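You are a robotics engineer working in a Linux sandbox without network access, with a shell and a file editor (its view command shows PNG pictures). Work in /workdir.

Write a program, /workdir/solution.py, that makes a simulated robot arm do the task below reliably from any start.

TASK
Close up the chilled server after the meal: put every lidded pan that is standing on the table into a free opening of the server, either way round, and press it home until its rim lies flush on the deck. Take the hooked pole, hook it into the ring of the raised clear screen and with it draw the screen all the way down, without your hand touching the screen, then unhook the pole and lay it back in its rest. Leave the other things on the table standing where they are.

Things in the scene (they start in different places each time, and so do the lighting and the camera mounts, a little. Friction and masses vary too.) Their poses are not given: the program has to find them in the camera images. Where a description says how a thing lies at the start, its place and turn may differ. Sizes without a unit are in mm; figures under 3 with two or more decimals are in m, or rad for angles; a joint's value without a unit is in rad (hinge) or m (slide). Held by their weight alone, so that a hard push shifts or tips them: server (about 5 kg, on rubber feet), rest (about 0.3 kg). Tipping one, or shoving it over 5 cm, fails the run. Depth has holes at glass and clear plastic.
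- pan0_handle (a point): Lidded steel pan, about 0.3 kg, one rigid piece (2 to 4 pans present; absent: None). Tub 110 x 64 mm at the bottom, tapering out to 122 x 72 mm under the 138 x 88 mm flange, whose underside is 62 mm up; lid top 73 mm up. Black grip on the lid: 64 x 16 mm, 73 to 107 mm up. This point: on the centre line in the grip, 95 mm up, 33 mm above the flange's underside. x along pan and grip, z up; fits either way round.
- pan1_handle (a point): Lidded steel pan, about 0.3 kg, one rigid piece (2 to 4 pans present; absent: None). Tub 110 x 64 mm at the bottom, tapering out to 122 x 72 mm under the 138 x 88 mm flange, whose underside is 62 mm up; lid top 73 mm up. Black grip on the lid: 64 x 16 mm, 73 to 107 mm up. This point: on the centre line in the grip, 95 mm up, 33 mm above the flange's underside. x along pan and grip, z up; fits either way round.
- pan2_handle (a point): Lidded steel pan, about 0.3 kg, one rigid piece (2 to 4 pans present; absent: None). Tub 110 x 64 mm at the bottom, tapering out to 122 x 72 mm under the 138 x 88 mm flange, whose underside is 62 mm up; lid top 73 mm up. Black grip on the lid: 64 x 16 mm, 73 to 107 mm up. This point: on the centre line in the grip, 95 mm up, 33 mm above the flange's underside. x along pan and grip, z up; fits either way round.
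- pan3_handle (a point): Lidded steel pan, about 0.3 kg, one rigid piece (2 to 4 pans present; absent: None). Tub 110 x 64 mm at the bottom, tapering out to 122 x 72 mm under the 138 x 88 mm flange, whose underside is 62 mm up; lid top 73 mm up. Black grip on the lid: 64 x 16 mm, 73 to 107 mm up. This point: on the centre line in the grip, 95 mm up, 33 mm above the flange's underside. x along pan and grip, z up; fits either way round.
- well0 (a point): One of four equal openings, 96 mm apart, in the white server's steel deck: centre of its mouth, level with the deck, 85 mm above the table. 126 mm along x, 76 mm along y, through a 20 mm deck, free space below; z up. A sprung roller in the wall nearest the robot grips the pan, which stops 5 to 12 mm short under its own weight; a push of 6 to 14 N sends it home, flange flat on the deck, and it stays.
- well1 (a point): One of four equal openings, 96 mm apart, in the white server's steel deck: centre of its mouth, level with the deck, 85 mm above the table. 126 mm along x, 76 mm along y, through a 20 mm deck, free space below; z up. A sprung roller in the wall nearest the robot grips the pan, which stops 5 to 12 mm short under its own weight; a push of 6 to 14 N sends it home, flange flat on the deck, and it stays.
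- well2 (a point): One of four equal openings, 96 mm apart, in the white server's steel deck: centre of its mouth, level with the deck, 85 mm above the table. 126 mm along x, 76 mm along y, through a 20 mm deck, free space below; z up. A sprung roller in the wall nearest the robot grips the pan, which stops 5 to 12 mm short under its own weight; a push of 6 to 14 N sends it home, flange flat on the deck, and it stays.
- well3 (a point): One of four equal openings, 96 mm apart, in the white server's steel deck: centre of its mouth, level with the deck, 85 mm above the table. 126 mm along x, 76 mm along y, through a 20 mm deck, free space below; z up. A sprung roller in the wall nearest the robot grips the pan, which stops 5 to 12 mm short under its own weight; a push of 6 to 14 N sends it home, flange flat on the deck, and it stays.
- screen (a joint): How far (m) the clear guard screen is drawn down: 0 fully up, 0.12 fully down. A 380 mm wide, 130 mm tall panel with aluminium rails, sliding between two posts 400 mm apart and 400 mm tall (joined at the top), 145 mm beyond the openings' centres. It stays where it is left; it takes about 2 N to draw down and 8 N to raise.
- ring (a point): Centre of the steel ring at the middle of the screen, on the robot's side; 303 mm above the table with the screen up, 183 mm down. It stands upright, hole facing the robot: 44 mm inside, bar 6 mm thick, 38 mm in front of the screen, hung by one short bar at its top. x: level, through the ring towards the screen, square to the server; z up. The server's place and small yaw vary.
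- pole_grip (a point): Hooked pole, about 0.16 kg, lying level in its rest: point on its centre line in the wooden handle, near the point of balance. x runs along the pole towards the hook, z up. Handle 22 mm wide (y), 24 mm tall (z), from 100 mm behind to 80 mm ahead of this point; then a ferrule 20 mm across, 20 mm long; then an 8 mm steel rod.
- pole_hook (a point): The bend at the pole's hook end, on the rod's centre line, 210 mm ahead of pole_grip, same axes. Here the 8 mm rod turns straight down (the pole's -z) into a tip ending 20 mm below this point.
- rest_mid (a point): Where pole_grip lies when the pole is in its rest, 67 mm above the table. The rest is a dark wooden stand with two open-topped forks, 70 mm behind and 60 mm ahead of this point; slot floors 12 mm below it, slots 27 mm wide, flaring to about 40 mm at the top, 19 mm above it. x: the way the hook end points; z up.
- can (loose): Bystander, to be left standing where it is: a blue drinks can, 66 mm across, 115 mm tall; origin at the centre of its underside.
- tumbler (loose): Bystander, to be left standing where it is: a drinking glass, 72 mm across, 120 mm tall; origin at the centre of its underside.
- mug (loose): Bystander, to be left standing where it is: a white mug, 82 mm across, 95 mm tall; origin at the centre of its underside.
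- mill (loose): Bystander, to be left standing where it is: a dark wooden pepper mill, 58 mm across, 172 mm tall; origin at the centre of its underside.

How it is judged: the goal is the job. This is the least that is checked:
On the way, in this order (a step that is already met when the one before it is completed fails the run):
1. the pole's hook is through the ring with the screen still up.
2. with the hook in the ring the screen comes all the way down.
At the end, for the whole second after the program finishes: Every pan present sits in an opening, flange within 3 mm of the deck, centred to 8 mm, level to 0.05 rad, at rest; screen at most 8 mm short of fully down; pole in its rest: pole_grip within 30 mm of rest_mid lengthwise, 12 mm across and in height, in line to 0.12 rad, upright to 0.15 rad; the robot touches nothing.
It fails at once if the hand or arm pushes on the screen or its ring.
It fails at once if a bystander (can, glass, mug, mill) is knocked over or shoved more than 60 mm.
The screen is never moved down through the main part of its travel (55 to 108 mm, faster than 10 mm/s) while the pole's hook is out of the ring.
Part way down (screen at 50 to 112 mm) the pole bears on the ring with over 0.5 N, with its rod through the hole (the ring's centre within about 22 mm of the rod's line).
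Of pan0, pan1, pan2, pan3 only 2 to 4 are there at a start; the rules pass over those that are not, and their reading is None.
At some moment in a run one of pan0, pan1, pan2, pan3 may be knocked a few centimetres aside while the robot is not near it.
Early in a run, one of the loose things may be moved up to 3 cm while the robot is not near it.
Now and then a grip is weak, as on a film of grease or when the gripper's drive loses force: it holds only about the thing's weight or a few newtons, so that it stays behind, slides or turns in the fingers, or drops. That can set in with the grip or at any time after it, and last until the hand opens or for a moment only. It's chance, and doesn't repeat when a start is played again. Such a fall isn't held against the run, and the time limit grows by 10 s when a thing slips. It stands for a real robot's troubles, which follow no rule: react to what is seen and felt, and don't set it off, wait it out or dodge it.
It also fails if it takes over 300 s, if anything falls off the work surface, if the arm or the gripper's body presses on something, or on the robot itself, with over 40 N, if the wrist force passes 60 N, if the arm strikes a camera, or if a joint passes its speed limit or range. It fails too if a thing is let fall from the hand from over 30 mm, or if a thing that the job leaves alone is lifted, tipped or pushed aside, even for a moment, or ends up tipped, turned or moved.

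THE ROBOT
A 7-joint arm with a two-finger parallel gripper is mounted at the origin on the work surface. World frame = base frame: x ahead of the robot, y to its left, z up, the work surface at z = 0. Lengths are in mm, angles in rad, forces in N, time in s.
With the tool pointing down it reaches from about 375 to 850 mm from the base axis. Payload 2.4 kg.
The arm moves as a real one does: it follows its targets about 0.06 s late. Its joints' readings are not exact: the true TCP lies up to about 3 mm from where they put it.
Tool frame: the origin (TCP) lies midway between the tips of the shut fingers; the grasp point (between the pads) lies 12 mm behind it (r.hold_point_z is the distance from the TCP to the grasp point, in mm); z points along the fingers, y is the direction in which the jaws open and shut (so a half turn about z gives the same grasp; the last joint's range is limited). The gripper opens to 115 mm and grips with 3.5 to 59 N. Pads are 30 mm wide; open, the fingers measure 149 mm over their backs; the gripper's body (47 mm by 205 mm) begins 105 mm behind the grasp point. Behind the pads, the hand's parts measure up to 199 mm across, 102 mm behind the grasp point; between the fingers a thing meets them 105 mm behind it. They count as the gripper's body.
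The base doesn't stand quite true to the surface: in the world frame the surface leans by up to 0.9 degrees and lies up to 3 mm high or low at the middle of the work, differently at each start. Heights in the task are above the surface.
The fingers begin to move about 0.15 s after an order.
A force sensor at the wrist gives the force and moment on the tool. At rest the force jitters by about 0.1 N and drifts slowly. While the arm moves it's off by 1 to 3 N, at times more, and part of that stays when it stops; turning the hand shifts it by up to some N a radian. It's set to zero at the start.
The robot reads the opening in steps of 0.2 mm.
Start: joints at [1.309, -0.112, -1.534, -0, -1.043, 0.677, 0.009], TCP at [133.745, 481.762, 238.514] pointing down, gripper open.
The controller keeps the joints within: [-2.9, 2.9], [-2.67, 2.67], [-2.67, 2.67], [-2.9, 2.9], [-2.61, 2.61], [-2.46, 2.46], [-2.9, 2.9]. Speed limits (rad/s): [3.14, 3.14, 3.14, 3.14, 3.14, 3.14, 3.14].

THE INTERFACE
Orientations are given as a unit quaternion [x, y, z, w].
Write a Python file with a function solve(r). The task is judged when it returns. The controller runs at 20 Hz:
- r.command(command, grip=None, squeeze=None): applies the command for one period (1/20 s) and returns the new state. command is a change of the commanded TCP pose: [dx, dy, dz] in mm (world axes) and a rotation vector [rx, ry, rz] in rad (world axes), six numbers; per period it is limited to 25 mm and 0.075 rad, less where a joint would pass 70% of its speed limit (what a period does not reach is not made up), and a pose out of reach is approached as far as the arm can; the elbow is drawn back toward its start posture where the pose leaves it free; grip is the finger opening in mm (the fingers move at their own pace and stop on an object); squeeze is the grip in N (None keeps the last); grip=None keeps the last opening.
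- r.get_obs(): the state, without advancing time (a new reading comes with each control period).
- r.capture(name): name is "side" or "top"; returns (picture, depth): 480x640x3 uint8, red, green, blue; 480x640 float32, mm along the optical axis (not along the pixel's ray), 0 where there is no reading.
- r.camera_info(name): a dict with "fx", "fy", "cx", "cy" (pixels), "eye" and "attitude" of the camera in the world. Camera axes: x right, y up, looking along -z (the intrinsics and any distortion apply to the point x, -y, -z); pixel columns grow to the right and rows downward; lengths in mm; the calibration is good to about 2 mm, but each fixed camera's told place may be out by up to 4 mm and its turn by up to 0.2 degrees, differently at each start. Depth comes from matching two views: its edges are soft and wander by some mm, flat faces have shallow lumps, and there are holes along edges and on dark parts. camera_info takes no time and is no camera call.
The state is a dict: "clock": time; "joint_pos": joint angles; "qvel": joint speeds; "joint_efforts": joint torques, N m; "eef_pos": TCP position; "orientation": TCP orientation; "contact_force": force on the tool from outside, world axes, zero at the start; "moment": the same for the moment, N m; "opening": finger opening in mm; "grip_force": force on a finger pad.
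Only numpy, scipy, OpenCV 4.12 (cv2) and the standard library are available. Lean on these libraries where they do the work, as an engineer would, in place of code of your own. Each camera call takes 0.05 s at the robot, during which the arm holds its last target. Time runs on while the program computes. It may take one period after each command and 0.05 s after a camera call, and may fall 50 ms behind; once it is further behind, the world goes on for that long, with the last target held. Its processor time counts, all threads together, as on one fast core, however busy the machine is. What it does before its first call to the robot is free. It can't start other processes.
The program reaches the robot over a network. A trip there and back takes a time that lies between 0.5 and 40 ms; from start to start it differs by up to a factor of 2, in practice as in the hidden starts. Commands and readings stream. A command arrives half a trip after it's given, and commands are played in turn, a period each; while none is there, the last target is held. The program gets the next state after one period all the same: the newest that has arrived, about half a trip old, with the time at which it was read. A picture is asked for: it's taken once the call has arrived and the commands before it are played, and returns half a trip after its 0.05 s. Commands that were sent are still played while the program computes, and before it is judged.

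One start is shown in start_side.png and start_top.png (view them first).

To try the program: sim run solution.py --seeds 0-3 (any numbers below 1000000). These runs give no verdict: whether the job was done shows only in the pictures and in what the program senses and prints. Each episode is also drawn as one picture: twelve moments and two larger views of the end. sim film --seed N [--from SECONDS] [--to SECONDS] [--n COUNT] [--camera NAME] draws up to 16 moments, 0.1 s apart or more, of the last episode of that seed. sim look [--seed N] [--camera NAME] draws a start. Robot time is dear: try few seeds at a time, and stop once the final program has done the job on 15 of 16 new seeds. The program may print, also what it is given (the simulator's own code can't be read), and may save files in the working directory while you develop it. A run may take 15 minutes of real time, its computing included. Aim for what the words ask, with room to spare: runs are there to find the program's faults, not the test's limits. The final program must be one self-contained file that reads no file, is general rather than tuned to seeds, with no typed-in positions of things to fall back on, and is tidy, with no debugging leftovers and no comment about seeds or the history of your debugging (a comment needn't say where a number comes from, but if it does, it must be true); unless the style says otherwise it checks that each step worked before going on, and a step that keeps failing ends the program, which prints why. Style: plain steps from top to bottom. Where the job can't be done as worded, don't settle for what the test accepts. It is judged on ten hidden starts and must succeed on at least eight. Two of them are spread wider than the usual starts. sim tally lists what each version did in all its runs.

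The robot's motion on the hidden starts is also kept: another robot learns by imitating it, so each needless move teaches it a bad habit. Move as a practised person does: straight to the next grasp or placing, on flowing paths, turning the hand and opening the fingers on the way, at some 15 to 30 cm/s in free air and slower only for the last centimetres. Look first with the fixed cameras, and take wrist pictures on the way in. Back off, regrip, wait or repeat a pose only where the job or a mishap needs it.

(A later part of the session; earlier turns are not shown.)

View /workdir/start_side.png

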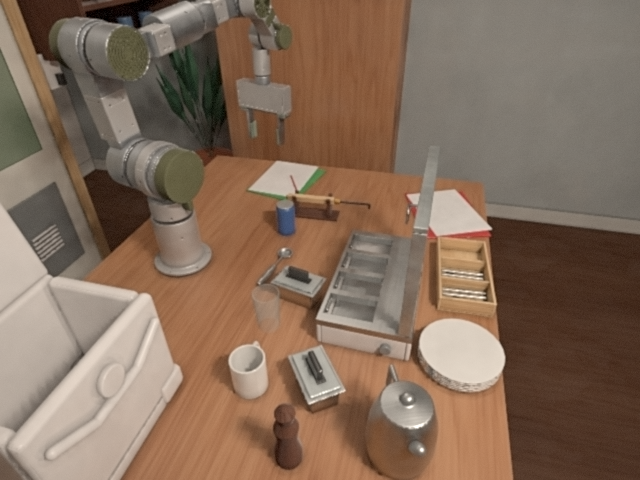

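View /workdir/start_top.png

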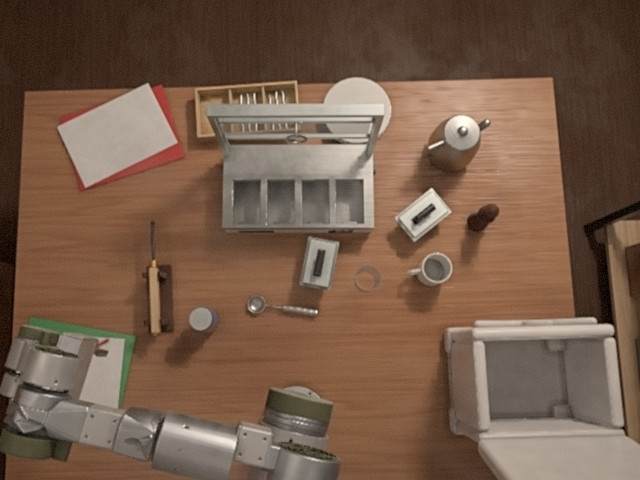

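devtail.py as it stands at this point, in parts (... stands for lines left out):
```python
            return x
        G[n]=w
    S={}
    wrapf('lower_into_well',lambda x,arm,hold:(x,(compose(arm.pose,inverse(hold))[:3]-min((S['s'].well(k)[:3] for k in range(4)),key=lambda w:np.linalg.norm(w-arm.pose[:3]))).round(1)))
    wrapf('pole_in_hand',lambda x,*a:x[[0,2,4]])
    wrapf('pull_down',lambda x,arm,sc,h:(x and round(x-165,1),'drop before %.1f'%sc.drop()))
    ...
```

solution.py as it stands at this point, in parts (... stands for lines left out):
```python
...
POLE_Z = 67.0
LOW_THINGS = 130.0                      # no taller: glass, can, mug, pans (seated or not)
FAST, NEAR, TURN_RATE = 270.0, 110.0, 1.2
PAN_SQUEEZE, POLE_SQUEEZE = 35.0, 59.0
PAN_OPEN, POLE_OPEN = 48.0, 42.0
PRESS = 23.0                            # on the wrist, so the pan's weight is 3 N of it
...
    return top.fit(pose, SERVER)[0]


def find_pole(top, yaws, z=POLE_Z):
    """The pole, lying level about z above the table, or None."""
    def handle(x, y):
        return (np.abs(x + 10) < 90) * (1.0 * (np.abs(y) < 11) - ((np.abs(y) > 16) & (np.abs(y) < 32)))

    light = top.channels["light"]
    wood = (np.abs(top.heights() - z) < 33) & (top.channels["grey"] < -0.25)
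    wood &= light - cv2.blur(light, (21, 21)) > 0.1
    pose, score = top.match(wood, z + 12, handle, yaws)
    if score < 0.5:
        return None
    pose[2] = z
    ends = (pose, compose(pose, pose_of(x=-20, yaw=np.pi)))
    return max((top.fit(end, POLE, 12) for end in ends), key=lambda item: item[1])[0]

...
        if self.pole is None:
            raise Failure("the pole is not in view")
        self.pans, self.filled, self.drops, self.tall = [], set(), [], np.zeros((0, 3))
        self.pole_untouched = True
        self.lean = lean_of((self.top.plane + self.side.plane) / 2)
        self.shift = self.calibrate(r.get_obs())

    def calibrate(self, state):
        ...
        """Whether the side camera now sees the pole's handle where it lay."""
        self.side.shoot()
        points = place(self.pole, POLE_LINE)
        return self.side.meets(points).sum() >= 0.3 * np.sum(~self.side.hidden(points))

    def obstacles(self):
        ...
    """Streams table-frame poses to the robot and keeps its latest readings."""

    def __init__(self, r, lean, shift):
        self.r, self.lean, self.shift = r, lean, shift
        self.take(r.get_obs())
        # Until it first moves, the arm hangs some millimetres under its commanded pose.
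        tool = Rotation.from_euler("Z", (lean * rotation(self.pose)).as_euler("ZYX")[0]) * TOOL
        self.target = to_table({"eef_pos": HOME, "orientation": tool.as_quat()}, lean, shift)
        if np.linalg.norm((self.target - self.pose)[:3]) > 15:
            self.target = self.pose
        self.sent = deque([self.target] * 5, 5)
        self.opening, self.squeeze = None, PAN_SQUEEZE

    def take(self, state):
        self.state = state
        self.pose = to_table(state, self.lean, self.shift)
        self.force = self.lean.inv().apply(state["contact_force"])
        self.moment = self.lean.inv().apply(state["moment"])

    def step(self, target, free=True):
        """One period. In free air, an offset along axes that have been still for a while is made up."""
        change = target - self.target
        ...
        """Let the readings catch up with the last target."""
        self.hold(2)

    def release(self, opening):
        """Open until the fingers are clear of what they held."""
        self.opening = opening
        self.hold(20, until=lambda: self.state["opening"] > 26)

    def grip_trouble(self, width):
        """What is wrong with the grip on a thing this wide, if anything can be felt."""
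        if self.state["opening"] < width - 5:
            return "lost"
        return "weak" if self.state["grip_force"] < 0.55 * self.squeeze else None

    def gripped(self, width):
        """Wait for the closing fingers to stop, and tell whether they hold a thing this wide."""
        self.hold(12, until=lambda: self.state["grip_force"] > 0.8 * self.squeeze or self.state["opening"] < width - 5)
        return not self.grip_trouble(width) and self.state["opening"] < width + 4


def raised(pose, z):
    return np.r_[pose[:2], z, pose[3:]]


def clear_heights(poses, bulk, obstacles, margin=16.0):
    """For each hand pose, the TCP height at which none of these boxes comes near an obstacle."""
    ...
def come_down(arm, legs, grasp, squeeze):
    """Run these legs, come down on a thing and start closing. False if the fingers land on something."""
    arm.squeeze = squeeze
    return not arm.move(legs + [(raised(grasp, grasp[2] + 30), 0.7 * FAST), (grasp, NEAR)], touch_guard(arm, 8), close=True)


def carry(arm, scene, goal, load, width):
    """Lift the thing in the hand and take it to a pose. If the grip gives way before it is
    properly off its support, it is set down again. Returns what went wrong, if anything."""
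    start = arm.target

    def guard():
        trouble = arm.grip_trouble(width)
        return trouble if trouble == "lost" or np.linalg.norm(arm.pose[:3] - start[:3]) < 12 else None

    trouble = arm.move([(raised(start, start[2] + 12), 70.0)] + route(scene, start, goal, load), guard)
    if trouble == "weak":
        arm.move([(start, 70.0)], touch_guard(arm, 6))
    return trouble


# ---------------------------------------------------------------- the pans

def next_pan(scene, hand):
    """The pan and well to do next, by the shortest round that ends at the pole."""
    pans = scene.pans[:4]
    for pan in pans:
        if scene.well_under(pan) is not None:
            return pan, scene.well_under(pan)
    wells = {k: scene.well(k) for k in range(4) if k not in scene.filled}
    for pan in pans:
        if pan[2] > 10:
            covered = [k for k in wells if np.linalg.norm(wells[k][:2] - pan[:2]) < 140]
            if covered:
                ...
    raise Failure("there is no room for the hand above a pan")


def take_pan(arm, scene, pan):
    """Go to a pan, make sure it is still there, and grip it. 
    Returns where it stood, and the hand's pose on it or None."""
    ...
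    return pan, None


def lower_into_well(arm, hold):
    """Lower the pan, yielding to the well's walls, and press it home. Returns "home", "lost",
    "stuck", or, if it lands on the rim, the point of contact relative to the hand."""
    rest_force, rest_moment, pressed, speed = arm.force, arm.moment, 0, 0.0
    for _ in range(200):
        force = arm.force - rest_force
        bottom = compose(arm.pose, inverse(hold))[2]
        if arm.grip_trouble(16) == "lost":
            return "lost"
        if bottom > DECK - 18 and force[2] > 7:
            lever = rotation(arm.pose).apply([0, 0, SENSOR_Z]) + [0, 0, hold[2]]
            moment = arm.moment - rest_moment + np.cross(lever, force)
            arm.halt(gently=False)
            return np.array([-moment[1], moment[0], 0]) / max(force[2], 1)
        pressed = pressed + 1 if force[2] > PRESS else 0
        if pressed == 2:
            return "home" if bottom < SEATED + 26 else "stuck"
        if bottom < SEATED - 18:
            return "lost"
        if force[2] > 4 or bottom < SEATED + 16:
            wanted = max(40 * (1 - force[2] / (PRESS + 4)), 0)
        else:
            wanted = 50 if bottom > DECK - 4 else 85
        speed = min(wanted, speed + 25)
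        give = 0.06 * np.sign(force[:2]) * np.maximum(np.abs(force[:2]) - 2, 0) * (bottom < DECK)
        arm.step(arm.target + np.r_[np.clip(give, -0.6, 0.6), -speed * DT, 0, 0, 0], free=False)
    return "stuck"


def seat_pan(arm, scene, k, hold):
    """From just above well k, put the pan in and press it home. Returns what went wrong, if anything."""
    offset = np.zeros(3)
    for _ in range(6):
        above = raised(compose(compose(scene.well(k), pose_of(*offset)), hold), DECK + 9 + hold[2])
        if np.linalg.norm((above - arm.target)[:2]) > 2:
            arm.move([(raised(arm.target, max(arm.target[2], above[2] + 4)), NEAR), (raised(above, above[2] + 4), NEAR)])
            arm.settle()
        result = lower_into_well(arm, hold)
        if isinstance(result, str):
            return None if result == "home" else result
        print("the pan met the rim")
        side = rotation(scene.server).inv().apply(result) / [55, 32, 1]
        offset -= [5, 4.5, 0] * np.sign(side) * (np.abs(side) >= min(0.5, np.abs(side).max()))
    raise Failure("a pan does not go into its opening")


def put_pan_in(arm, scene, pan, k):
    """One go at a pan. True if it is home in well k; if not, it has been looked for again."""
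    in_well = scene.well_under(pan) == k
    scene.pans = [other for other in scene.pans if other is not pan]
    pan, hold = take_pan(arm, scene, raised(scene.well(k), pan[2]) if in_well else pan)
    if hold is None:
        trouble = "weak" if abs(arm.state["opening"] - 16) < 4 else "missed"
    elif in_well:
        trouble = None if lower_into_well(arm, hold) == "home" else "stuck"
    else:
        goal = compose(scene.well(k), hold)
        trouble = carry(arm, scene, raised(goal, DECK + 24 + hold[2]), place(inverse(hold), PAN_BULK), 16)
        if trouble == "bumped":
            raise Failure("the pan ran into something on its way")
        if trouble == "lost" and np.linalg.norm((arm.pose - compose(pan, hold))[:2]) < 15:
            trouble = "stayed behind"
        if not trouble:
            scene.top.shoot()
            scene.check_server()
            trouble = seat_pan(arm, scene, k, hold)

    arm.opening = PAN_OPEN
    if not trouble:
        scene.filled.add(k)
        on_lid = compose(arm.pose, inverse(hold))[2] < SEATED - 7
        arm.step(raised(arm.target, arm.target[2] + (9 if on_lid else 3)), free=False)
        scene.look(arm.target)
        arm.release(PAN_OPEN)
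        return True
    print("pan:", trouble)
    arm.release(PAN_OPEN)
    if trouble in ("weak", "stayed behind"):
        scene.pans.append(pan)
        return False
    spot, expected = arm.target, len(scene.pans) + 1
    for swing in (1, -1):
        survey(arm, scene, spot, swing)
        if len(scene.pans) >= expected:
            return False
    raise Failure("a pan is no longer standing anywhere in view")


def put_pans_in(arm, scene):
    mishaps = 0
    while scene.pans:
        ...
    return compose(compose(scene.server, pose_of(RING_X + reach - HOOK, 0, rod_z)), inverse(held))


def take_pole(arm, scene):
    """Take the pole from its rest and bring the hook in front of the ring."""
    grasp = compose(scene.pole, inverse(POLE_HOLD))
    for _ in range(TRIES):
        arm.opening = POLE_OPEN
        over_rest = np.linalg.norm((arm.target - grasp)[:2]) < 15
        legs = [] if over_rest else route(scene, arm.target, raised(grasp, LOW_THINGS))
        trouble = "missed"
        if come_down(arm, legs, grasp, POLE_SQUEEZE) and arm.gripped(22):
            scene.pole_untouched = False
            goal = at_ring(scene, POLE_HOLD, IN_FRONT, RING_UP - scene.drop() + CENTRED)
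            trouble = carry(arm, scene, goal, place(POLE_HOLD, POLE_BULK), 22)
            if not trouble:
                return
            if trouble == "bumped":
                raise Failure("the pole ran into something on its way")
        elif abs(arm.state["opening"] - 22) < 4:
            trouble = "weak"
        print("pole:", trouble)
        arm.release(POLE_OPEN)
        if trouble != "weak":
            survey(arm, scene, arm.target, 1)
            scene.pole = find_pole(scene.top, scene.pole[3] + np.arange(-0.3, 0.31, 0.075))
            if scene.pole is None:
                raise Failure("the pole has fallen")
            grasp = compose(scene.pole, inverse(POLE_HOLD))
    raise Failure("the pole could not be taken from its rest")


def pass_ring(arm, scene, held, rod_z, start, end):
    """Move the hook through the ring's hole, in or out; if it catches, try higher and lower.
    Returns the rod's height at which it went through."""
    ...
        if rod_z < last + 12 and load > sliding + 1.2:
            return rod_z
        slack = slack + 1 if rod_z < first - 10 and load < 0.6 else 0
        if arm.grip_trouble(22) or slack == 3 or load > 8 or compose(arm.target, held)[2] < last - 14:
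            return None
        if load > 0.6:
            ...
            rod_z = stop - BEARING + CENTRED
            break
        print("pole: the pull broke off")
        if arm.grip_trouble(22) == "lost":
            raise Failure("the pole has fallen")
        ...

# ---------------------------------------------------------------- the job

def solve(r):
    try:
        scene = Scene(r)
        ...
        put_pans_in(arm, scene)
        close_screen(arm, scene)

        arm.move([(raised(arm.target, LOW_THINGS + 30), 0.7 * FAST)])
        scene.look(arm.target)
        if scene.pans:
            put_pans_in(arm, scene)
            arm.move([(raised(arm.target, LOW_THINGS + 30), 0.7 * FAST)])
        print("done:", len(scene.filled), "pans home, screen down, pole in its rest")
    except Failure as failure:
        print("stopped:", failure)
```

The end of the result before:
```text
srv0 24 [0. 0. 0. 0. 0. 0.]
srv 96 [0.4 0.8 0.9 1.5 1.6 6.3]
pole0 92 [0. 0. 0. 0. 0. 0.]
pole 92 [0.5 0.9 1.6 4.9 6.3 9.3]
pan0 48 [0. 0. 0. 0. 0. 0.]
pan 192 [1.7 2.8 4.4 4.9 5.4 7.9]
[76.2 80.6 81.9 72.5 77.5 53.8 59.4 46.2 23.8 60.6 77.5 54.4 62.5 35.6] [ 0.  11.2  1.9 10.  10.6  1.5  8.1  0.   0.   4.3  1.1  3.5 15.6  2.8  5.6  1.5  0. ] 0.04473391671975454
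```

```bash
cd /workdir; python3 - <<'E'
s=open('solution.py').read()
def rep(a,b):
    global s
    assert s.count(a)==1,a
    s=s.replace(a,b)
def between(a,b,new):
    global s
    i=s.index(a);j=s.index(b,i);s=s[:i]+new+s[j:]
rep(">= 0.3 * np.sum",">= 0.2 * np.sum")
rep('''        self.r, self.lean, self.shift = r, lean, shift
''','''        self.r, self.lean, self.shift = r, lean, shift
        self.opening, self.squeeze, self.faint = None, PAN_SQUEEZE, 0
''')
rep("        self.opening, self.squeeze = None, PAN_SQUEEZE\n","")
rep('''        self.moment = self.lean.inv().apply(state["moment"])
''','''        self.moment = self.lean.inv().apply(state["moment"])
        self.faint = self.faint + 1 if state["grip_force"] < 0.88 * self.squeeze else 0
''')
between("    def release(","def raised",'''    def release(self, opening):
        """Open, and wait until the fingers are clear of what they held."""
        self.opening = opening
        self.hold(20, until=lambda: self.state["opening"] > 27)

    def grip_trouble(self, width):
        """What is wrong with the grip on a thing this wide, if anything can be felt."""
        if self.state["opening"] < width - 5:
            return "lost"
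        return "weak" if self.faint >= 2 else None

    def close_on(self, width):
        """Shut the fingers on a thing this wide. Returns what is wrong with the grip, if anything."""
        self.opening = 0.0
        self.hold(12, until=lambda: not self.faint or self.state["opening"] < width - 5)
        if abs(self.state["opening"] - width) > 5:
            return "missed"
        return "weak" if self.faint else None


''')
between("def carry(","# ---------------------------------------------------------------- the pans",'''def carry(arm, scene, goal, load, width):
    """Grip the thing between the fingers, lift it and take it to a pose. If the grip weakens before
    the thing is properly off its support, set it down and grip again. Returns what went wrong, if anything."""
    start = arm.target

    def guard():
        trouble = arm.grip_trouble(width)
        return trouble if trouble == "lost" or np.linalg.norm((arm.pose - start)[:3]) < 8 else None

    for _ in range(TRIES):
        trouble = arm.close_on(width)
        trouble = trouble or arm.move([(raised(start, start[2] + 12), 70.0)] + route(scene, start, goal, load), guard)
        if trouble == "bumped":
            raise Failure("the load ran into something on its way")
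        if trouble == "lost" and np.linalg.norm((arm.pose - start)[:2]) < 15:
            return "stayed behind"
        if trouble != "weak":
            return trouble
        print("the grip is weak: gripping again")
        if arm.target[2] > start[2] + 1:
            arm.move([(start, 70.0)], touch_guard(arm, 6))
        arm.release(34.0)
    raise Failure("the gripper does not hold")


''')
between("def take_pan(","def lower_into_well",'''def reach_for_pan(arm, scene, pan):
    """Go to a pan, look whether it is still there, and come down on its grip.
    Returns where it stands, and the hand's pose on it (None if the fingers landed on something)."""
    side = scene.side
    pan, hold = plan_grasp(scene, pan)
    arm.opening = PAN_OPEN
    travel(arm, scene, compose(pan, hold) + pose_of(z=57))
    side.shoot()
    now = side.follow(pan, PAN, 56, 0.6, 9, 0.08)
    sighting = side.fit(now, PAN, 6)[0]
    if now is not pan:
        print("a pan has been moved")
        pan, hold = plan_grasp(scene, now)
        arm.move([(compose(pan, hold) + pose_of(z=50), NEAR)])
    elif scene.sighting is not None and np.linalg.norm((sighting - scene.sighting)[:2]) < 12:
        pan = pan + np.r_[(sighting - scene.sighting)[:2], 0, 0, 0, 0]
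    scene.sighting = sighting
    return pan, hold if come_down(arm, [], compose(pan, hold), PAN_SQUEEZE) else None


''')
rep("self.pole_untouched = True\n","self.pole_untouched = True\n        self.sighting = None            # the side camera's pose for the pan last reached for\n")
between("def seat_pan(","def put_pans_in",'''def seat_pan(arm, scene, k, hold):
    """From just above well k, put the pan in and press it home. Returns what went wrong, if anything."""
    offset = np.zeros(3)
    for _ in range(TRIES + 2):
        server = scene.server
        scene.top.shoot()
        scene.check_server()
        offset *= scene.server is server
        above = raised(compose(compose(scene.well(k), pose_of(*offset)), hold), DECK + 16 + hold[2])
        if np.linalg.norm((above - arm.target)[:2]) > 2:
            arm.move([(raised(arm.target, max(arm.target[2], above[2])), NEAR), (above, NEAR)])
            arm.settle()
        trouble, contact = lower_into_well(arm, hold)
        if trouble != "rim":
            return trouble
        print("the pan met the rim: moving it over")
        edge = rotation(scene.server).inv().apply(contact) / [55, 32, 1]
        offset -= [5, 4.5, 0] * np.sign(edge) * (np.abs(edge) >= min(0.5, np.abs(edge).max()))
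    raise Failure("a pan does not go into its opening")


def put_pan_in(arm, scene, pan, k):
    """One go at a pan. True if it is home in well k; if not, it has been found again."""
    in_well = scene.well_under(pan) == k
    scene.pans = [other for other in scene.pans if other is not pan]
    pan, hold = reach_for_pan(arm, scene, raised(scene.well(k), pan[2]) if in_well else pan)
    if hold is None:
        trouble = "missed"
    elif in_well:
        trouble = arm.close_on(GRIP_WIDTH) or lower_into_well(arm, hold)[0]
    else:
        scene.look(arm.target)
        goal = raised(compose(scene.well(k), hold), DECK + 24 + hold[2])
        trouble = carry(arm, scene, goal, place(inverse(hold), PAN_BULK), GRIP_WIDTH) or seat_pan(arm, scene, k, hold)

    if not trouble:
        scene.filled.add(k)
        tips_on_lid = compose(arm.pose, inverse(hold))[2] < SEATED - 7
        arm.opening = PAN_OPEN
        arm.step(arm.target + pose_of(z=9 if tips_on_lid else 3), free=False)
        scene.look(arm.target)
        arm.release(PAN_OPEN)
        return True

    print("pan:", trouble)
    arm.release(PAN_OPEN)
    if trouble in ("weak", "stayed behind"):
        scene.pans.append(pan)
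        return False
    spot, expected, scene.sighting = arm.target, len(scene.pans) + 1, None
    for swing in (1, -1):
        survey(arm, scene, spot, swing)
        if len(scene.pans) >= expected:
            return False
    raise Failure("a pan has fallen over or is out of view")


''')
between("def lower_into_well","def seat_pan",'''def lower_into_well(arm, hold):
    """Lower the pan, yielding to the well's walls, and press it home. Returns what went wrong, if
    anything, and for a landing on the rim the point of contact relative to the pan's middle."""
    rest_force, rest_moment, pressed, speed = arm.force, arm.moment, 0, 0.0
    for _ in range(200):
        force = arm.force - rest_force
        bottom = compose(arm.pose, inverse(hold))[2]
        if arm.grip_trouble(GRIP_WIDTH) == "lost" or bottom < SEATED - 20:
            return "lost", None
        if bottom > DECK - 22 and force[2] > 7:
            lever = rotation(arm.pose).apply([0, 0, SENSOR_Z]) + hold[:3] * [0, 0, 1]
            moment = 1000 * (arm.moment - rest_moment) + np.cross(lever, force)
            arm.halt(gently=False)
            return "rim", np.array([-moment[1], moment[0], 0]) / force[2]
        pressed = pressed + 1 if force[2] > PRESS else 0
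        if pressed == 2:
            return (None if bottom < SEATED + 26 else "stuck"), None
        if force[2] > 4 or bottom < SEATED + 16:
            wanted = max(40 * (1 - force[2] / (PRESS + 4)), 0)
        else:
            wanted = 55 if bottom > DECK - 4 else 90
        speed = min(wanted, speed + 25)
        give = 0.06 * np.sign(force[:2]) * np.maximum(np.abs(force[:2]) - 2, 0) * (bottom < DECK)
        arm.step(arm.target + np.r_[np.clip(give, -0.6, 0.6), -speed * DT, 0, 0, 0], free=False)
    return "stuck", None


''')
between("def take_pole(","def pass_ring",'''def take_pole(arm, scene):
    """Take the pole from its rest and bring the hook in front of the ring."""
    for _ in range(TRIES):
        grasp = compose(scene.pole, inverse(POLE_HOLD))
        arm.opening = POLE_OPEN
        over_rest = np.linalg.norm((arm.target - grasp)[:2]) < 15
        legs = [] if over_rest else route(scene, arm.target, raised(grasp, LOW_THINGS))
        trouble = "missed"
        if come_down(arm, legs, grasp, POLE_SQUEEZE):
            scene.pole_untouched = False
            goal = at_ring(scene, POLE_HOLD, IN_FRONT, RING_UP - scene.drop() + CENTRED)
            trouble = carry(arm, scene, goal, place(POLE_HOLD, POLE_BULK), HANDLE_WIDTH)
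            if not trouble:
                return
        print("pole:", trouble)
        arm.release(POLE_OPEN)
        if trouble != "stayed behind" or not scene.pole_in_rest():
            survey(arm, scene, grasp, 1)
            scene.pole = find_pole(scene.top, scene.pole[3] + np.arange(-0.3, 0.31, 0.075))
            if scene.pole is None:
                raise Failure("the pole has fallen")
    raise Failure("the pole could not be taken from its rest")


''')
s=s.replace("grip_trouble(22)","grip_trouble(HANDLE_WIDTH)")
rep("PAN_SQUEEZE, POLE_SQUEEZE =","GRIP_WIDTH, HANDLE_WIDTH = 16.0, 22.0\nPAN_SQUEEZE, POLE_SQUEEZE =")
rep("return not arm.move(legs + [(raised(grasp, grasp[2] + 30), 0.7 * FAST), (grasp, NEAR)], touch_guard(arm, 8), close=True)",
"""if legs or arm.target[2] > grasp[2] + 30:
        legs = legs + [(raised(grasp, grasp[2] + 30), 0.7 * FAST)]
    return not arm.move(legs + [(grasp, NEAR)], touch_guard(arm, 8), close=True)""")
between("        arm.move([(raised(arm.target, LOW_THINGS + 30), 0.7 * FAST)])\n        scene.look","        print(\"done","""        back_off(arm)
        if not scene.pole_in_rest():
            raise Failure("the pole is not seen in its rest")
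        scene.look(arm.target)
        if scene.pans:
            put_pans_in(arm, scene)
            back_off(arm)
""")
rep("def solve(r):",'''def back_off(arm):
    arm.move([(raised(arm.target, LOW_THINGS + 30), 0.7 * FAST)])


def solve(r):''')
rep('def find_pole(top, yaws, z=POLE_Z):\n    """The pole, lying level about z above the table, or None."""','def find_pole(top, yaws):\n    """The pole, lying in its rest, or None."""')
rep("np.abs(top.heights() - z) < 33","np.abs(top.heights() - POLE_Z) < 33");rep("wood, z + 12,","wood, POLE_Z + 12,");rep("    pose[2] = z\n","    pose[2] = POLE_Z\n")
open('solution.py','w').write(s)
E
sed -i "s/lambda x,arm,hold:(x,/lambda x,arm,hold:(x[0] and x,/; s/<.55\*l/<.85*l/" devtail.py; sed -n '/^class Scene/,$p' solution.py
```

```text
class Scene:
    """What is known of the table: server, pans, pole, screen and the things too tall to pass over."""

    def __init__(self, r):
        self.top, self.side = Camera(r, "top"), Camera(r, "side")
        self.server = find_server(self.top)
        self.pole = find_pole(self.top, np.arange(-0.9, 0.91, 0.075))
        if self.pole is None:
            raise Failure("the pole is not in view")
        self.pans, self.filled, self.drops, self.tall = [], set(), [], np.zeros((0, 3))
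        self.pole_untouched = True
        self.sighting = None            # the side camera's pose for the pan last reached for
        self.lean = lean_of((self.top.plane + self.side.plane) / 2)
        self.shift = self.calibrate(r.get_obs())

    def calibrate(self, state):
        """Align the side camera with the top one, and return the table frame's offset in the world.
        Sideways this blends three sightings of the server: by each camera as mounted, and by the
        side camera relative to the hand. The height comes from the last alone."""
        top, side = self.top, self.side
        things = [(self.server, SERVER)] + [(pan, PAN) for pan in find_pans(top)]
        apart = np.median([side.fit(pose, parts, 20, 0)[0][:3] - pose[:3] for pose, parts in things], axis=0)
        error = hand_error(side, to_table(state, lean_of(side.plane), np.array([0, 0, side.plane[2]])))
        side.eye = side.eye - apart
        shift = 0.6 * apart - 0.3 * error + SIDE_BIAS
        shift[2] = np.clip(side.plane[2] - error[2] - 0.7, -7, 7)
        return shift

    def well(self, k):
        """A pan's pose when it is home in well k."""
        return compose(self.server, pose_of(y=WELL_Y[k], z=SEATED))

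    def well_under(self, pan):
        """The well that this pan sits in, or None."""
        for k in range(4):
            at = local(self.well(k), pan[:3])
            if np.hypot(*at[:2]) < 14 and 0 < pan[2] < SEATED + 30 and abs(wrap(pan[3] - self.server[3], np.pi)) < 0.2:
                return k
        return None

    def drop(self):
        return float(np.clip(np.mean(self.drops), 2, TRAVEL))

    def check_server(self):
        """Follow the server in the last top picture, in case it has been shifted."""
        grips = [(GRIP[0][0] + [0, WELL_Y[k], SEATED], "light", -1) for k in self.filled]
        parts = PLATE + grips + [WELLS[k] for k in range(4) if k not in self.filled]
        self.server = self.top.follow(self.server, parts, 36, 0.04, 3, 0.06)

    def update(self, hand):
        """Bring everything that the arm does not hide up to date with the last top picture."""
        top = self.top
        self.check_server()
        if self.pole_untouched and top.hidden(place(self.pole, POLE_LINE)).mean() < 0.5:
            self.pole = top.follow(self.pole, POLE, 36, 0.1, 3, 0.08)
        drop = screen_drop(top, self.server)
        if drop is not None:
            self.drops = [d for d in self.drops if abs(d - drop) < 9] + [drop]

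        def in_view(pan):
            return not top.hidden(place(pan, LID)).any()

        def nearby(pan, others, reach=70):
            return any(np.linalg.norm(pan[:2] - other[:2]) < reach for other in others)

        def lid_is_there(pan):
            return top.meets(place(pan, LID)).mean() > 0.6

        seen = [pan for pan in find_pans(top) if in_view(pan) or not nearby(pan, self.pans + [hand])]
        seated = [self.well(k) for k in self.filled]
        seen = [pan for pan in seen if not nearby(pan, seated, 45) or in_view(pan) and pan[2] > SEATED + 9]
        self.pans = seen + [pan for pan in self.pans if not nearby(pan, seen) and (not in_view(pan) or lid_is_there(pan))]

        points = top.cloud(3)
        points = points[(points[:, 2] > LOW_THINGS + 8) & (points[:, 2] < 340) & (points[:, 0] > 100)]
        along = np.clip(points[:, :2] @ hand[:2] / (hand[:2] @ hand[:2]), 0, 1)
        on_arm = np.linalg.norm(points[:, :2] - along[:, None] * hand[:2], axis=1) < 230
        at = local(self.server, points)
        on_server = (at[:, 0] > -90) & (np.abs(at[:, 1]) < 260 + 0.2 * np.maximum(at[:, 0] - 145, 0))
        cells = np.round(np.vstack([self.tall, points[~on_arm & ~on_server]]) / [10, 10, 1]) * [10, 10, 1]
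        cells = cells[np.argsort(-cells[:, 2])]
        self.tall = cells[np.unique(cells[:, 0] * 1e4 + cells[:, 1], return_index=True)[1]]

    def look(self, hand):
        self.top.shoot()
        self.update(hand)

    def pole_in_rest(self):
        """Whether the side camera now sees the pole's handle where it lay."""
        self.side.shoot()
        points = place(self.pole, POLE_LINE)
        return self.side.meets(points).sum() >= 0.2 * np.sum(~self.side.hidden(points))

    def obstacles(self):
        """Points on top of everything taller than LOW_THINGS, the screen's frame and ring included."""
        frame = box((130, 160), np.arange(-215, 216, 10), [400])
        ring = box((102, 115), np.arange(-30, 31, 10), [RING_UP + 28 - self.drop()])
        return np.vstack([self.tall, place(self.server, np.vstack([frame, ring]))])


# ---------------------------------------------------------------- moving

def to_table(state, lean, shift):
    """The hand's measured pose in the table frame."""
    position = lean.inv().apply(state["eef_pos"] - PIVOT - shift) + PIVOT
    return np.r_[position, (lean.inv() * Rotation.from_quat(state["orientation"]) * TOOL).as_euler("ZYX")]


class Arm:
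    """Streams table-frame poses to the robot and keeps its latest readings."""

    def __init__(self, r, lean, shift):
        self.r, self.lean, self.shift = r, lean, shift
        self.opening, self.squeeze, self.faint = None, PAN_SQUEEZE, 0
        self.take(r.get_obs())
        # Until it first moves, the arm hangs some millimetres under its commanded pose.
        tool = Rotation.from_euler("Z", (lean * rotation(self.pose)).as_euler("ZYX")[0]) * TOOL
        self.target = to_table({"eef_pos": HOME, "orientation": tool.as_quat()}, lean, shift)
        if np.linalg.norm((self.target - self.pose)[:3]) > 15:
            self.target = self.pose
        self.sent = deque([self.target] * 5, 5)

    def take(self, state):
        self.state = state
        self.pose = to_table(state, self.lean, self.shift)
        self.force = self.lean.inv().apply(state["contact_force"])
        self.moment = self.lean.inv().apply(state["moment"])
        self.faint = self.faint + 1 if state["grip_force"] < 0.88 * self.squeeze else 0

    def step(self, target, free=True):
        """One period. In free air, an offset along axes that have been still for a while is made up."""
        change = target - self.target
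        if free:
            moved = np.abs(self.sent[-1] - self.sent[0])
            still = np.repeat([moved[:2].max() < 2, moved[:3].max() < 5, moved[3:].max() < 0.01], [2, 1, 3])
            change = change + 0.06 * still * np.clip(self.sent[-2] - self.pose, -MADE_UP, MADE_UP)
        turn = (rotation(self.target + change) * rotation(self.target).inv()).as_rotvec()
        self.target = np.array(target)
        self.sent.append(self.target)
        command = np.r_[self.lean.apply(change[:3]), self.lean.apply(turn)]
        self.take(self.r.command(command, grip=self.opening, squeeze=self.squeeze))

    def hold(self, periods, until=lambda: False):
        for _ in range(periods):
            if until():
                break
            self.step(self.target, free=False)

    def move(self, legs, guard=lambda: None, close=False):
        """Run through legs of (pose, speed), rounding the corners; with `close`, the fingers shut
        as the hand arrives. Stops early and returns the guard's word if it gives one."""
        poses = np.array([self.target] + [pose for pose, _ in legs])
        change = np.diff(poses, axis=0)
        spans = np.maximum(np.linalg.norm(change[:, :3], axis=1) / [speed for _, speed in legs],
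                           np.linalg.norm(change[:, 3:], axis=1) / TURN_RATE)
        times = np.r_[0, np.cumsum(spans + 1e-6)]
        window = np.hanning(12)[1:-1] / 5.5
        ticks = np.arange(2 - len(window), times[-1] / DT + len(window)) * DT
        path = np.column_stack([np.convolve(np.interp(ticks, times, axis), window, "valid") for axis in poses.T])
        rest_force = self.force
        for k, target in enumerate(path):
            if close and k >= len(path) - 8:
                self.opening = 0.0
            self.step(target)
            word = "bumped" if np.linalg.norm(self.force - rest_force) > 15 else guard()
            if word:
                self.halt(gently=word in ("lost", "weak"))
                return word
        return None

    def halt(self, gently):
        """Brake over a few periods, or, after a touch, go back at once to where the hand is."""
        if gently:
            pace = self.sent[-1] - self.sent[-2]
            for share in (0.7, 0.4, 0.15):
                self.step(self.target + share * pace)
        else:
            touch = self.pose[:3] - self.target[:3]
            self.step(self.target + np.r_[np.clip(touch, -20, 20), 0, 0, 0], free=False)

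    def settle(self):
        """Let the readings catch up with the last target."""
        self.hold(2)

    def release(self, opening):
        """Open, and wait until the fingers are clear of what they held."""
        self.opening = opening
        self.hold(20, until=lambda: self.state["opening"] > 27)

    def grip_trouble(self, width):
        """What is wrong with the grip on a thing this wide, if anything can be felt."""
        if self.state["opening"] < width - 5:
            return "lost"
        return "weak" if self.faint >= 2 else None

    def close_on(self, width):
        """Shut the fingers on a thing this wide. Returns what is wrong with the grip, if anything."""
        self.opening = 0.0
        self.hold(12, until=lambda: not self.faint or self.state["opening"] < width - 5)
        if abs(self.state["opening"] - width) > 5:
            return "missed"
        return "weak" if self.faint else None


def raised(pose, z):
    return np.r_[pose[:2], z, pose[3:]]


def clear_heights(poses, bulk, obstacles, margin=16.0):
    """For each hand pose, the TCP height at which none of these boxes comes near an obstacle."""
    tilts = rotation(poses * [0, 0, 0, 0, 1, 1]).as_matrix().transpose(0, 2, 1)
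    dx, dy = (obstacles[None, :, :2] - poses[:, None, :2]).transpose(2, 0, 1)
    cos, sin = np.cos(poses[:, 3:4]), np.sin(poses[:, 3:4])
    x, y = cos * dx + sin * dy, cos * dy - sin * dx
    heights = np.full(len(poses), -np.inf)
    for corners in bulk:
        low, high = (corners @ tilts).min(1), (corners @ tilts).max(1)
        under = ((x > low[:, :1] - margin) & (x < high[:, :1] + margin)
                 & (y > low[:, 1:2] - margin) & (y < high[:, 1:2] + margin))
        tallest = np.where(under, obstacles[:, 2], 0).max(1)
        heights = np.maximum(heights, tallest - low[:, 2])
    return heights


def route(scene, start, goal, load=None):
    """Legs from one hand pose to another: up, across on a low arch that clears everything, down."""
    bulk = HAND_BULK + ([] if load is None else [load])
    floor = LOW_THINGS - min(place(end * [0, 0, 0, 1, 1, 1], corners)[:, 2].min()
                             for end in (start, goal) for corners in bulk)
    obstacles = scene.obstacles()
    near = (obstacles[:, :2] > np.minimum(start, goal)[:2] - 330) & (obstacles[:, :2] < np.maximum(start, goal)[:2] + 330)
    obstacles = np.vstack([obstacles[near.all(1)], np.zeros(3)])
    share = np.linspace(0, 1, 21)
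    line = start + share[:, None] * (goal - start)
    line[:, 3:] = start[3:] + np.minimum(share / 0.85, 1)[:, None] * (goal - start)[3:]
    chord = (goal - start)[:2]
    length = np.linalg.norm(chord)
    sideways = np.array([-chord[1], chord[0]]) / max(length, 1.0)
    inner = min(np.hypot(*start[:2]), np.hypot(*goal[:2]), INNER_REACH) - 1

    best_cost, best = np.inf, None
    for bow in (0, -35, 35, -70, 70, -120, 120, -180, 180, -250, 250):
        path = line.copy()
        path[:, :2] += bow * np.sin(np.pi * share)[:, None] * sideways
        way = np.linalg.norm(np.diff(path[:, :2], axis=0), axis=1).sum()
        if way > best_cost or np.hypot(*path[:, :2].T).min() < inner and bow != 0:
            continue
        z = np.maximum(clear_heights(path, bulk, obstacles), floor) + 18
        z[0], z[-1] = max(z[0], start[2]), max(z[-1], goal[2])
        for i, j in itertools.combinations(range(len(z)), 2):
            z[i:j + 1] = np.maximum(z[i:j + 1], np.linspace(z[i], z[j], j - i + 1))
        path[:, 2] = z + min(0.05 * length, 18) * np.sin(np.pi * share)
        cost = way + 3 * (z.max() - max(floor + 18, start[2], goal[2])) + 1e4 * (np.hypot(*path[:, :2].T).min() < inner)
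        if cost < best_cost:
            best_cost, best = cost, path
    return [(pose, FAST) for pose in best] + [(goal, 0.7 * FAST)]


def travel(arm, scene, goal):
    """Take the empty hand to a pose."""
    if arm.move(route(scene, arm.target, goal)):
        arm.move([(raised(arm.target, arm.target[2] + 40), NEAR)])
        if arm.move(route(scene, arm.target, goal)):
            raise Failure("the hand keeps bumping into something")


def survey(arm, scene, spot, swing):
    """Swing the arm off the top camera's view of a spot (to the nearer side, or with swing -1
    to the other), and look."""
    bearing = np.arctan2(spot[1], spot[0])
    bearing = np.clip(bearing + swing * (0.75 if bearing < 0.25 else -0.75), -0.65, 1.3)
    travel(arm, scene, pose_of(440 * np.cos(bearing), 440 * np.sin(bearing), 210, np.clip(arm.target[3], -1, 1)))
    scene.look(arm.target)


def touch_guard(arm, limit):
    """A guard that trips when the hand is pushed up by more than `limit` newtons."""
    rest_force = arm.force
    return lambda: "touched" if arm.force[2] - rest_force[2] > limit else None


def come_down(arm, legs, grasp, squeeze):
    """Run these legs, come down on a thing and start closing. False if the fingers land on something."""
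    arm.squeeze = squeeze
    if legs or arm.target[2] > grasp[2] + 30:
        legs = legs + [(raised(grasp, grasp[2] + 30), 0.7 * FAST)]
    return not arm.move(legs + [(grasp, NEAR)], touch_guard(arm, 8), close=True)


def carry(arm, scene, goal, load, width):
    """Grip the thing between the fingers, lift it and take it to a pose. If the grip weakens before
    the thing is properly off its support, set it down and grip again. Returns what went wrong, if anything."""
    start = arm.target

    def guard():
        trouble = arm.grip_trouble(width)
        return trouble if trouble == "lost" or np.linalg.norm((arm.pose - start)[:3]) < 8 else None

    for _ in range(TRIES):
        trouble = arm.close_on(width)
        trouble = trouble or arm.move([(raised(start, start[2] + 12), 70.0)] + route(scene, start, goal, load), guard)
        if trouble == "bumped":
            raise Failure("the load ran into something on its way")
        if trouble == "lost" and np.linalg.norm((arm.pose - start)[:2]) < 15:
            return "stayed behind"
        if trouble != "weak":
            return trouble
        print("the grip is weak: gripping again")
        if arm.target[2] > start[2] + 1:
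            arm.move([(start, 70.0)], touch_guard(arm, 6))
        arm.release(34.0)
    raise Failure("the gripper does not hold")


# ---------------------------------------------------------------- the pans

def next_pan(scene, hand):
    """The pan and well to do next, by the shortest round that ends at the pole."""
    pans = scene.pans[:4]
    for pan in pans:
        if scene.well_under(pan) is not None:
            return pan, scene.well_under(pan)
    wells = {k: scene.well(k) for k in range(4) if k not in scene.filled}
    for pan in pans:
        if pan[2] > 10:
            covered = [k for k in wells if np.linalg.norm(wells[k][:2] - pan[:2]) < 140]
            if covered:
                return pan, min(covered, key=lambda k: np.linalg.norm(wells[k][:2] - pan[:2]))
    if not wells:
        raise Failure("a pan is left over and no opening is free")
    count = min(len(pans), len(wells))

    def way(plan):
        stops = [hand] + [stop for i, k in zip(*plan) for stop in (pans[i], wells[k])] + [scene.pole]
        return (np.linalg.norm(np.diff(np.array(stops)[:, :2], axis=0), axis=1) ** 1.2).sum()

    order, into = min(itertools.product(itertools.permutations(range(len(pans)), count),
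                                        itertools.permutations(wells, count)), key=way)
    return pans[order[0]], into[0]


def plan_grasp(scene, pan):
    """The pan taken the way round that needs least turning, and the hand's pose on it.
    The hand leans along the grip if upright it would meet something tall."""
    if abs(wrap(pan[3] - scene.server[3])) > np.pi / 2:
        pan = compose(pan, pose_of(yaw=np.pi))
    holds = [compose(pose_of(z=95, pitch=lean), pose_of(z=-12)) for lean in (0, -0.13, 0.13, -0.26, 0.26)]
    hands = np.array([compose(pan, hold) for hold in holds])
    for margin in (14, 7, 0):
        fits = clear_heights(hands, HAND_BULK[1:], scene.obstacles(), margin) < hands[:, 2] - 5
        if fits.any():
            return pan, holds[fits.argmax()]
    raise Failure("there is no room for the hand above a pan")


def reach_for_pan(arm, scene, pan):
    """Go to a pan, look whether it is still there, and come down on its grip.
    Returns where it stands, and the hand's pose on it (None if the fingers landed on something)."""
    side = scene.side
    pan, hold = plan_grasp(scene, pan)
    arm.opening = PAN_OPEN
    travel(arm, scene, compose(pan, hold) + pose_of(z=57))
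    side.shoot()
    now = side.follow(pan, PAN, 56, 0.6, 9, 0.08)
    sighting = side.fit(now, PAN, 6)[0]
    if now is not pan:
        print("a pan has been moved")
        pan, hold = plan_grasp(scene, now)
        arm.move([(compose(pan, hold) + pose_of(z=50), NEAR)])
    elif scene.sighting is not None and np.linalg.norm((sighting - scene.sighting)[:2]) < 12:
        pan = pan + np.r_[(sighting - scene.sighting)[:2], 0, 0, 0, 0]
    scene.sighting = sighting
    return pan, hold if come_down(arm, [], compose(pan, hold), PAN_SQUEEZE) else None


def lower_into_well(arm, hold):
    """Lower the pan, yielding to the well's walls, and press it home. Returns what went wrong, if
    anything, and for a landing on the rim the point of contact relative to the pan's middle."""
    rest_force, rest_moment, pressed, speed = arm.force, arm.moment, 0, 0.0
    for _ in range(200):
        force = arm.force - rest_force
        bottom = compose(arm.pose, inverse(hold))[2]
        if arm.grip_trouble(GRIP_WIDTH) == "lost" or bottom < SEATED - 20:
            return "lost", None
        if bottom > DECK - 22 and force[2] > 7:
            lever = rotation(arm.pose).apply([0, 0, SENSOR_Z]) + hold[:3] * [0, 0, 1]
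            moment = 1000 * (arm.moment - rest_moment) + np.cross(lever, force)
            arm.halt(gently=False)
            return "rim", np.array([-moment[1], moment[0], 0]) / force[2]
        pressed = pressed + 1 if force[2] > PRESS else 0
        if pressed == 2:
            return (None if bottom < SEATED + 26 else "stuck"), None
        if force[2] > 4 or bottom < SEATED + 16:
            wanted = max(40 * (1 - force[2] / (PRESS + 4)), 0)
        else:
            wanted = 55 if bottom > DECK - 4 else 90
        speed = min(wanted, speed + 25)
        give = 0.06 * np.sign(force[:2]) * np.maximum(np.abs(force[:2]) - 2, 0) * (bottom < DECK)
        arm.step(arm.target + np.r_[np.clip(give, -0.6, 0.6), -speed * DT, 0, 0, 0], free=False)
    return "stuck", None


def seat_pan(arm, scene, k, hold):
    """From just above well k, put the pan in and press it home. Returns what went wrong, if anything."""
    offset = np.zeros(3)
    for _ in range(TRIES + 2):
        server = scene.server
        scene.top.shoot()
        scene.check_server()
        offset *= scene.server is server
        above = raised(compose(compose(scene.well(k), pose_of(*offset)), hold), DECK + 16 + hold[2])
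        if np.linalg.norm((above - arm.target)[:2]) > 2:
            arm.move([(raised(arm.target, max(arm.target[2], above[2])), NEAR), (above, NEAR)])
            arm.settle()
        trouble, contact = lower_into_well(arm, hold)
        if trouble != "rim":
            return trouble
        print("the pan met the rim: moving it over")
        edge = rotation(scene.server).inv().apply(contact) / [55, 32, 1]
        offset -= [5, 4.5, 0] * np.sign(edge) * (np.abs(edge) >= min(0.5, np.abs(edge).max()))
    raise Failure("a pan does not go into its opening")


def put_pan_in(arm, scene, pan, k):
    """One go at a pan. True if it is home in well k; if not, it has been found again."""
    in_well = scene.well_under(pan) == k
    scene.pans = [other for other in scene.pans if other is not pan]
    pan, hold = reach_for_pan(arm, scene, raised(scene.well(k), pan[2]) if in_well else pan)
    if hold is None:
        trouble = "missed"
    elif in_well:
        trouble = arm.close_on(GRIP_WIDTH) or lower_into_well(arm, hold)[0]
    else:
        scene.look(arm.target)
        goal = raised(compose(scene.well(k), hold), DECK + 24 + hold[2])
        trouble = carry(arm, scene, goal, place(inverse(hold), PAN_BULK), GRIP_WIDTH) or seat_pan(arm, scene, k, hold)

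    if not trouble:
        scene.filled.add(k)
        tips_on_lid = compose(arm.pose, inverse(hold))[2] < SEATED - 7
        arm.opening = PAN_OPEN
        arm.step(arm.target + pose_of(z=9 if tips_on_lid else 3), free=False)
        scene.look(arm.target)
        arm.release(PAN_OPEN)
        return True

    print("pan:", trouble)
    arm.release(PAN_OPEN)
    if trouble in ("weak", "stayed behind"):
        scene.pans.append(pan)
        return False
    spot, expected, scene.sighting = arm.target, len(scene.pans) + 1, None
    for swing in (1, -1):
        survey(arm, scene, spot, swing)
        if len(scene.pans) >= expected:
            return False
    raise Failure("a pan has fallen over or is out of view")


def put_pans_in(arm, scene):
    mishaps = 0
    while scene.pans:
        mishaps = 0 if put_pan_in(arm, scene, *next_pan(scene, arm.target)) else mishaps + 1
        if mishaps == TRIES:
            raise Failure("a pan could not be put home")


# ---------------------------------------------------------------- the screen

POLE_HOLD = pose_of(z=16)               # the pole in the hand's frame, as it is gripped
THREADED, IN_FRONT = 19.0, -25.0        # the hook's bend beyond the ring's plane
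CENTRED, BEARING = 8.0, -18.0           # the rod above the ring's centre: hook in mid hole; rod on the ring


def at_ring(scene, held, reach, rod_z):
    """The hand's pose with the pole level and square to the server, pointing at the ring."""
    return compose(compose(scene.server, pose_of(RING_X + reach - HOOK, 0, rod_z)), inverse(held))


def take_pole(arm, scene):
    """Take the pole from its rest and bring the hook in front of the ring."""
    for _ in range(TRIES):
        grasp = compose(scene.pole, inverse(POLE_HOLD))
        arm.opening = POLE_OPEN
        over_rest = np.linalg.norm((arm.target - grasp)[:2]) < 15
        legs = [] if over_rest else route(scene, arm.target, raised(grasp, LOW_THINGS))
        trouble = "missed"
        if come_down(arm, legs, grasp, POLE_SQUEEZE):
            scene.pole_untouched = False
            goal = at_ring(scene, POLE_HOLD, IN_FRONT, RING_UP - scene.drop() + CENTRED)
            trouble = carry(arm, scene, goal, place(POLE_HOLD, POLE_BULK), HANDLE_WIDTH)
            if not trouble:
                return
        print("pole:", trouble)
        arm.release(POLE_OPEN)
        if trouble != "stayed behind" or not scene.pole_in_rest():
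            survey(arm, scene, grasp, 1)
            scene.pole = find_pole(scene.top, scene.pole[3] + np.arange(-0.3, 0.31, 0.075))
            if scene.pole is None:
                raise Failure("the pole has fallen")
    raise Failure("the pole could not be taken from its rest")


def pass_ring(arm, scene, held, rod_z, start, end):
    """Move the hook through the ring's hole, in or out; if it catches, try higher and lower.
    Returns the rod's height at which it went through."""
    way = np.sign(end - start)
    for offset in (0, 7, -7, 13, -13):
        rest_force = arm.force

        def caught():
            push = rotation(scene.server).inv().apply(arm.force - rest_force)[0]
            return "caught" if -way * push > 3.5 else None

        legs = [(at_ring(scene, held, reach, rod_z + offset), speed)
                for reach, speed in ((start, 70.0), (8 * way, 40.0), (end, 80.0))]
        if not arm.move(legs, caught):
            return rod_z + offset
        print("the hook caught on the ring")
        arm.move([(at_ring(scene, held, start, rod_z + offset), 60.0)])
        arm.settle()
    raise Failure("the hook does not pass through the ring")


def pull_down(arm, scene, held):
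    """Bear on the ring until the screen's end stop is felt. Returns the rod's height there,
    or None if the pull broke off. The load is read from the wrist's moment."""
    first = RING_UP - scene.drop() + BEARING
    last = RING_UP - TRAVEL + BEARING
    rest_moment, loads, slack, speed = arm.moment, [], 0, 0.0
    while True:
        rod_z = place(compose(arm.pose, held), [HOOK - THREADED, 0, 0])[2]
        load = -rotation(scene.server).inv().apply(arm.moment - rest_moment)[1] * 1000 / (HOOK - THREADED)
        sliding = np.median(loads) if len(loads) > 3 else 2.5
        if rod_z < last + 12 and load > sliding + 1.2:
            return rod_z
        slack = slack + 1 if rod_z < first - 10 and load < 0.6 else 0
        if arm.grip_trouble(HANDLE_WIDTH) or slack == 3 or load > 8 or compose(arm.target, held)[2] < last - 14:
            return None
        if load > 0.6:
            loads.append(load)
        wanted = 25 if rod_z < last + 18 else 85 if loads else 55
        speed += np.clip(wanted - speed, -20, 20)
        arm.step(arm.target - pose_of(z=speed * DT), free=False)


def draw_screen(arm, scene, held):
    """Hook the ring, draw the screen and unhook. Returns how the pole then lies in the hand,
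    and whether the screen is down."""
    pass_ring(arm, scene, held, RING_UP - scene.drop() + CENTRED, IN_FRONT, THREADED)
    for pulls_left in (1, 0):
        stop = pull_down(arm, scene, held)
        arm.halt(gently=False)
        scene.look(arm.target)
        down = scene.drop() > TRAVEL - (3 if stop is None else 10)
        if down and stop is not None:
            rod_z = stop - BEARING + CENTRED
            break
        print("pole: the pull broke off")
        if arm.grip_trouble(HANDLE_WIDTH) == "lost":
            raise Failure("the pole has fallen")
        held, rod_z = pole_in_hand(scene.side, arm.pose, held), RING_UP - scene.drop() + CENTRED
        if down or arm.grip_trouble(HANDLE_WIDTH) or not pulls_left or not usable(held):
            break
        arm.move([(at_ring(scene, held, THREADED, rod_z), 70.0)])
        arm.settle()
    pass_ring(arm, scene, held, rod_z, THREADED, IN_FRONT)
    return held, down


def usable(held):
    return abs(held[4]) < 0.4 and held[2] > 2


def lay_pole_back(arm, scene, held):
    """Lay the pole where it was taken from. The hand makes up for a turn in the fingers as far
    as it safely can; the forks do the rest against a light grip."""
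    for _ in range(TRIES):
        pitch = np.clip(held[4], -0.5, 0.5)
        goal = compose(scene.pole, inverse(np.r_[held[:4], pitch, 0]))
        legs = route(scene, arm.target, raised(goal, goal[2] + 45), place(held, POLE_BULK))
        if pitch != held[4]:
            arm.move(legs[:-1])
            arm.squeeze, legs = 10.0, []
        touched = touch_guard(arm, 7)
        arm.move(legs + [(raised(goal, goal[2] + 12), 100.0), (raised(goal, goal[2] - 1), 50.0)],
                 lambda: "lost" if arm.grip_trouble(HANDLE_WIDTH) == "lost" else touched())
        if np.linalg.norm((arm.pose - goal)[:3]) < 14:
            arm.release(POLE_OPEN)
            return
        if arm.grip_trouble(HANDLE_WIDTH) == "lost":
            raise Failure("the pole has fallen")
        print("pole: it did not go into its rest")
        arm.squeeze = POLE_SQUEEZE
        arm.move([(raised(arm.target, arm.target[2] + 40), NEAR)])
        held = pole_in_hand(scene.side, arm.target, held)
    raise Failure("the pole does not go into its rest")


def close_screen(arm, scene):
    for _ in range(TRIES):
        take_pole(arm, scene)
        held, down = pole_in_hand(scene.side, arm.target, POLE_HOLD), False
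        if arm.grip_trouble(HANDLE_WIDTH) or not usable(held):
            print("pole: slipping")
        else:
            held, down = draw_screen(arm, scene, held)
        lay_pole_back(arm, scene, held)
        if down:
            return
    raise Failure("the screen could not be drawn down")


# ---------------------------------------------------------------- the job

def back_off(arm):
    arm.move([(raised(arm.target, LOW_THINGS + 30), 0.7 * FAST)])


def solve(r):
    try:
        scene = Scene(r)
        arm = Arm(r, scene.lean, scene.shift)
        scene.update(arm.pose)
        if not scene.drops:
            raise Failure("the screen is not in view")

        put_pans_in(arm, scene)
        close_screen(arm, scene)

        back_off(arm)
        if not scene.pole_in_rest():
            raise Failure("the pole is not seen in its rest")
        scene.look(arm.target)
        if scene.pans:
            put_pans_in(arm, scene)
            back_off(arm)
        print("done:", len(scene.filled), "pans home, screen down, pole in its rest")
    except Failure as failure:
        print("stopped:", failure)
```

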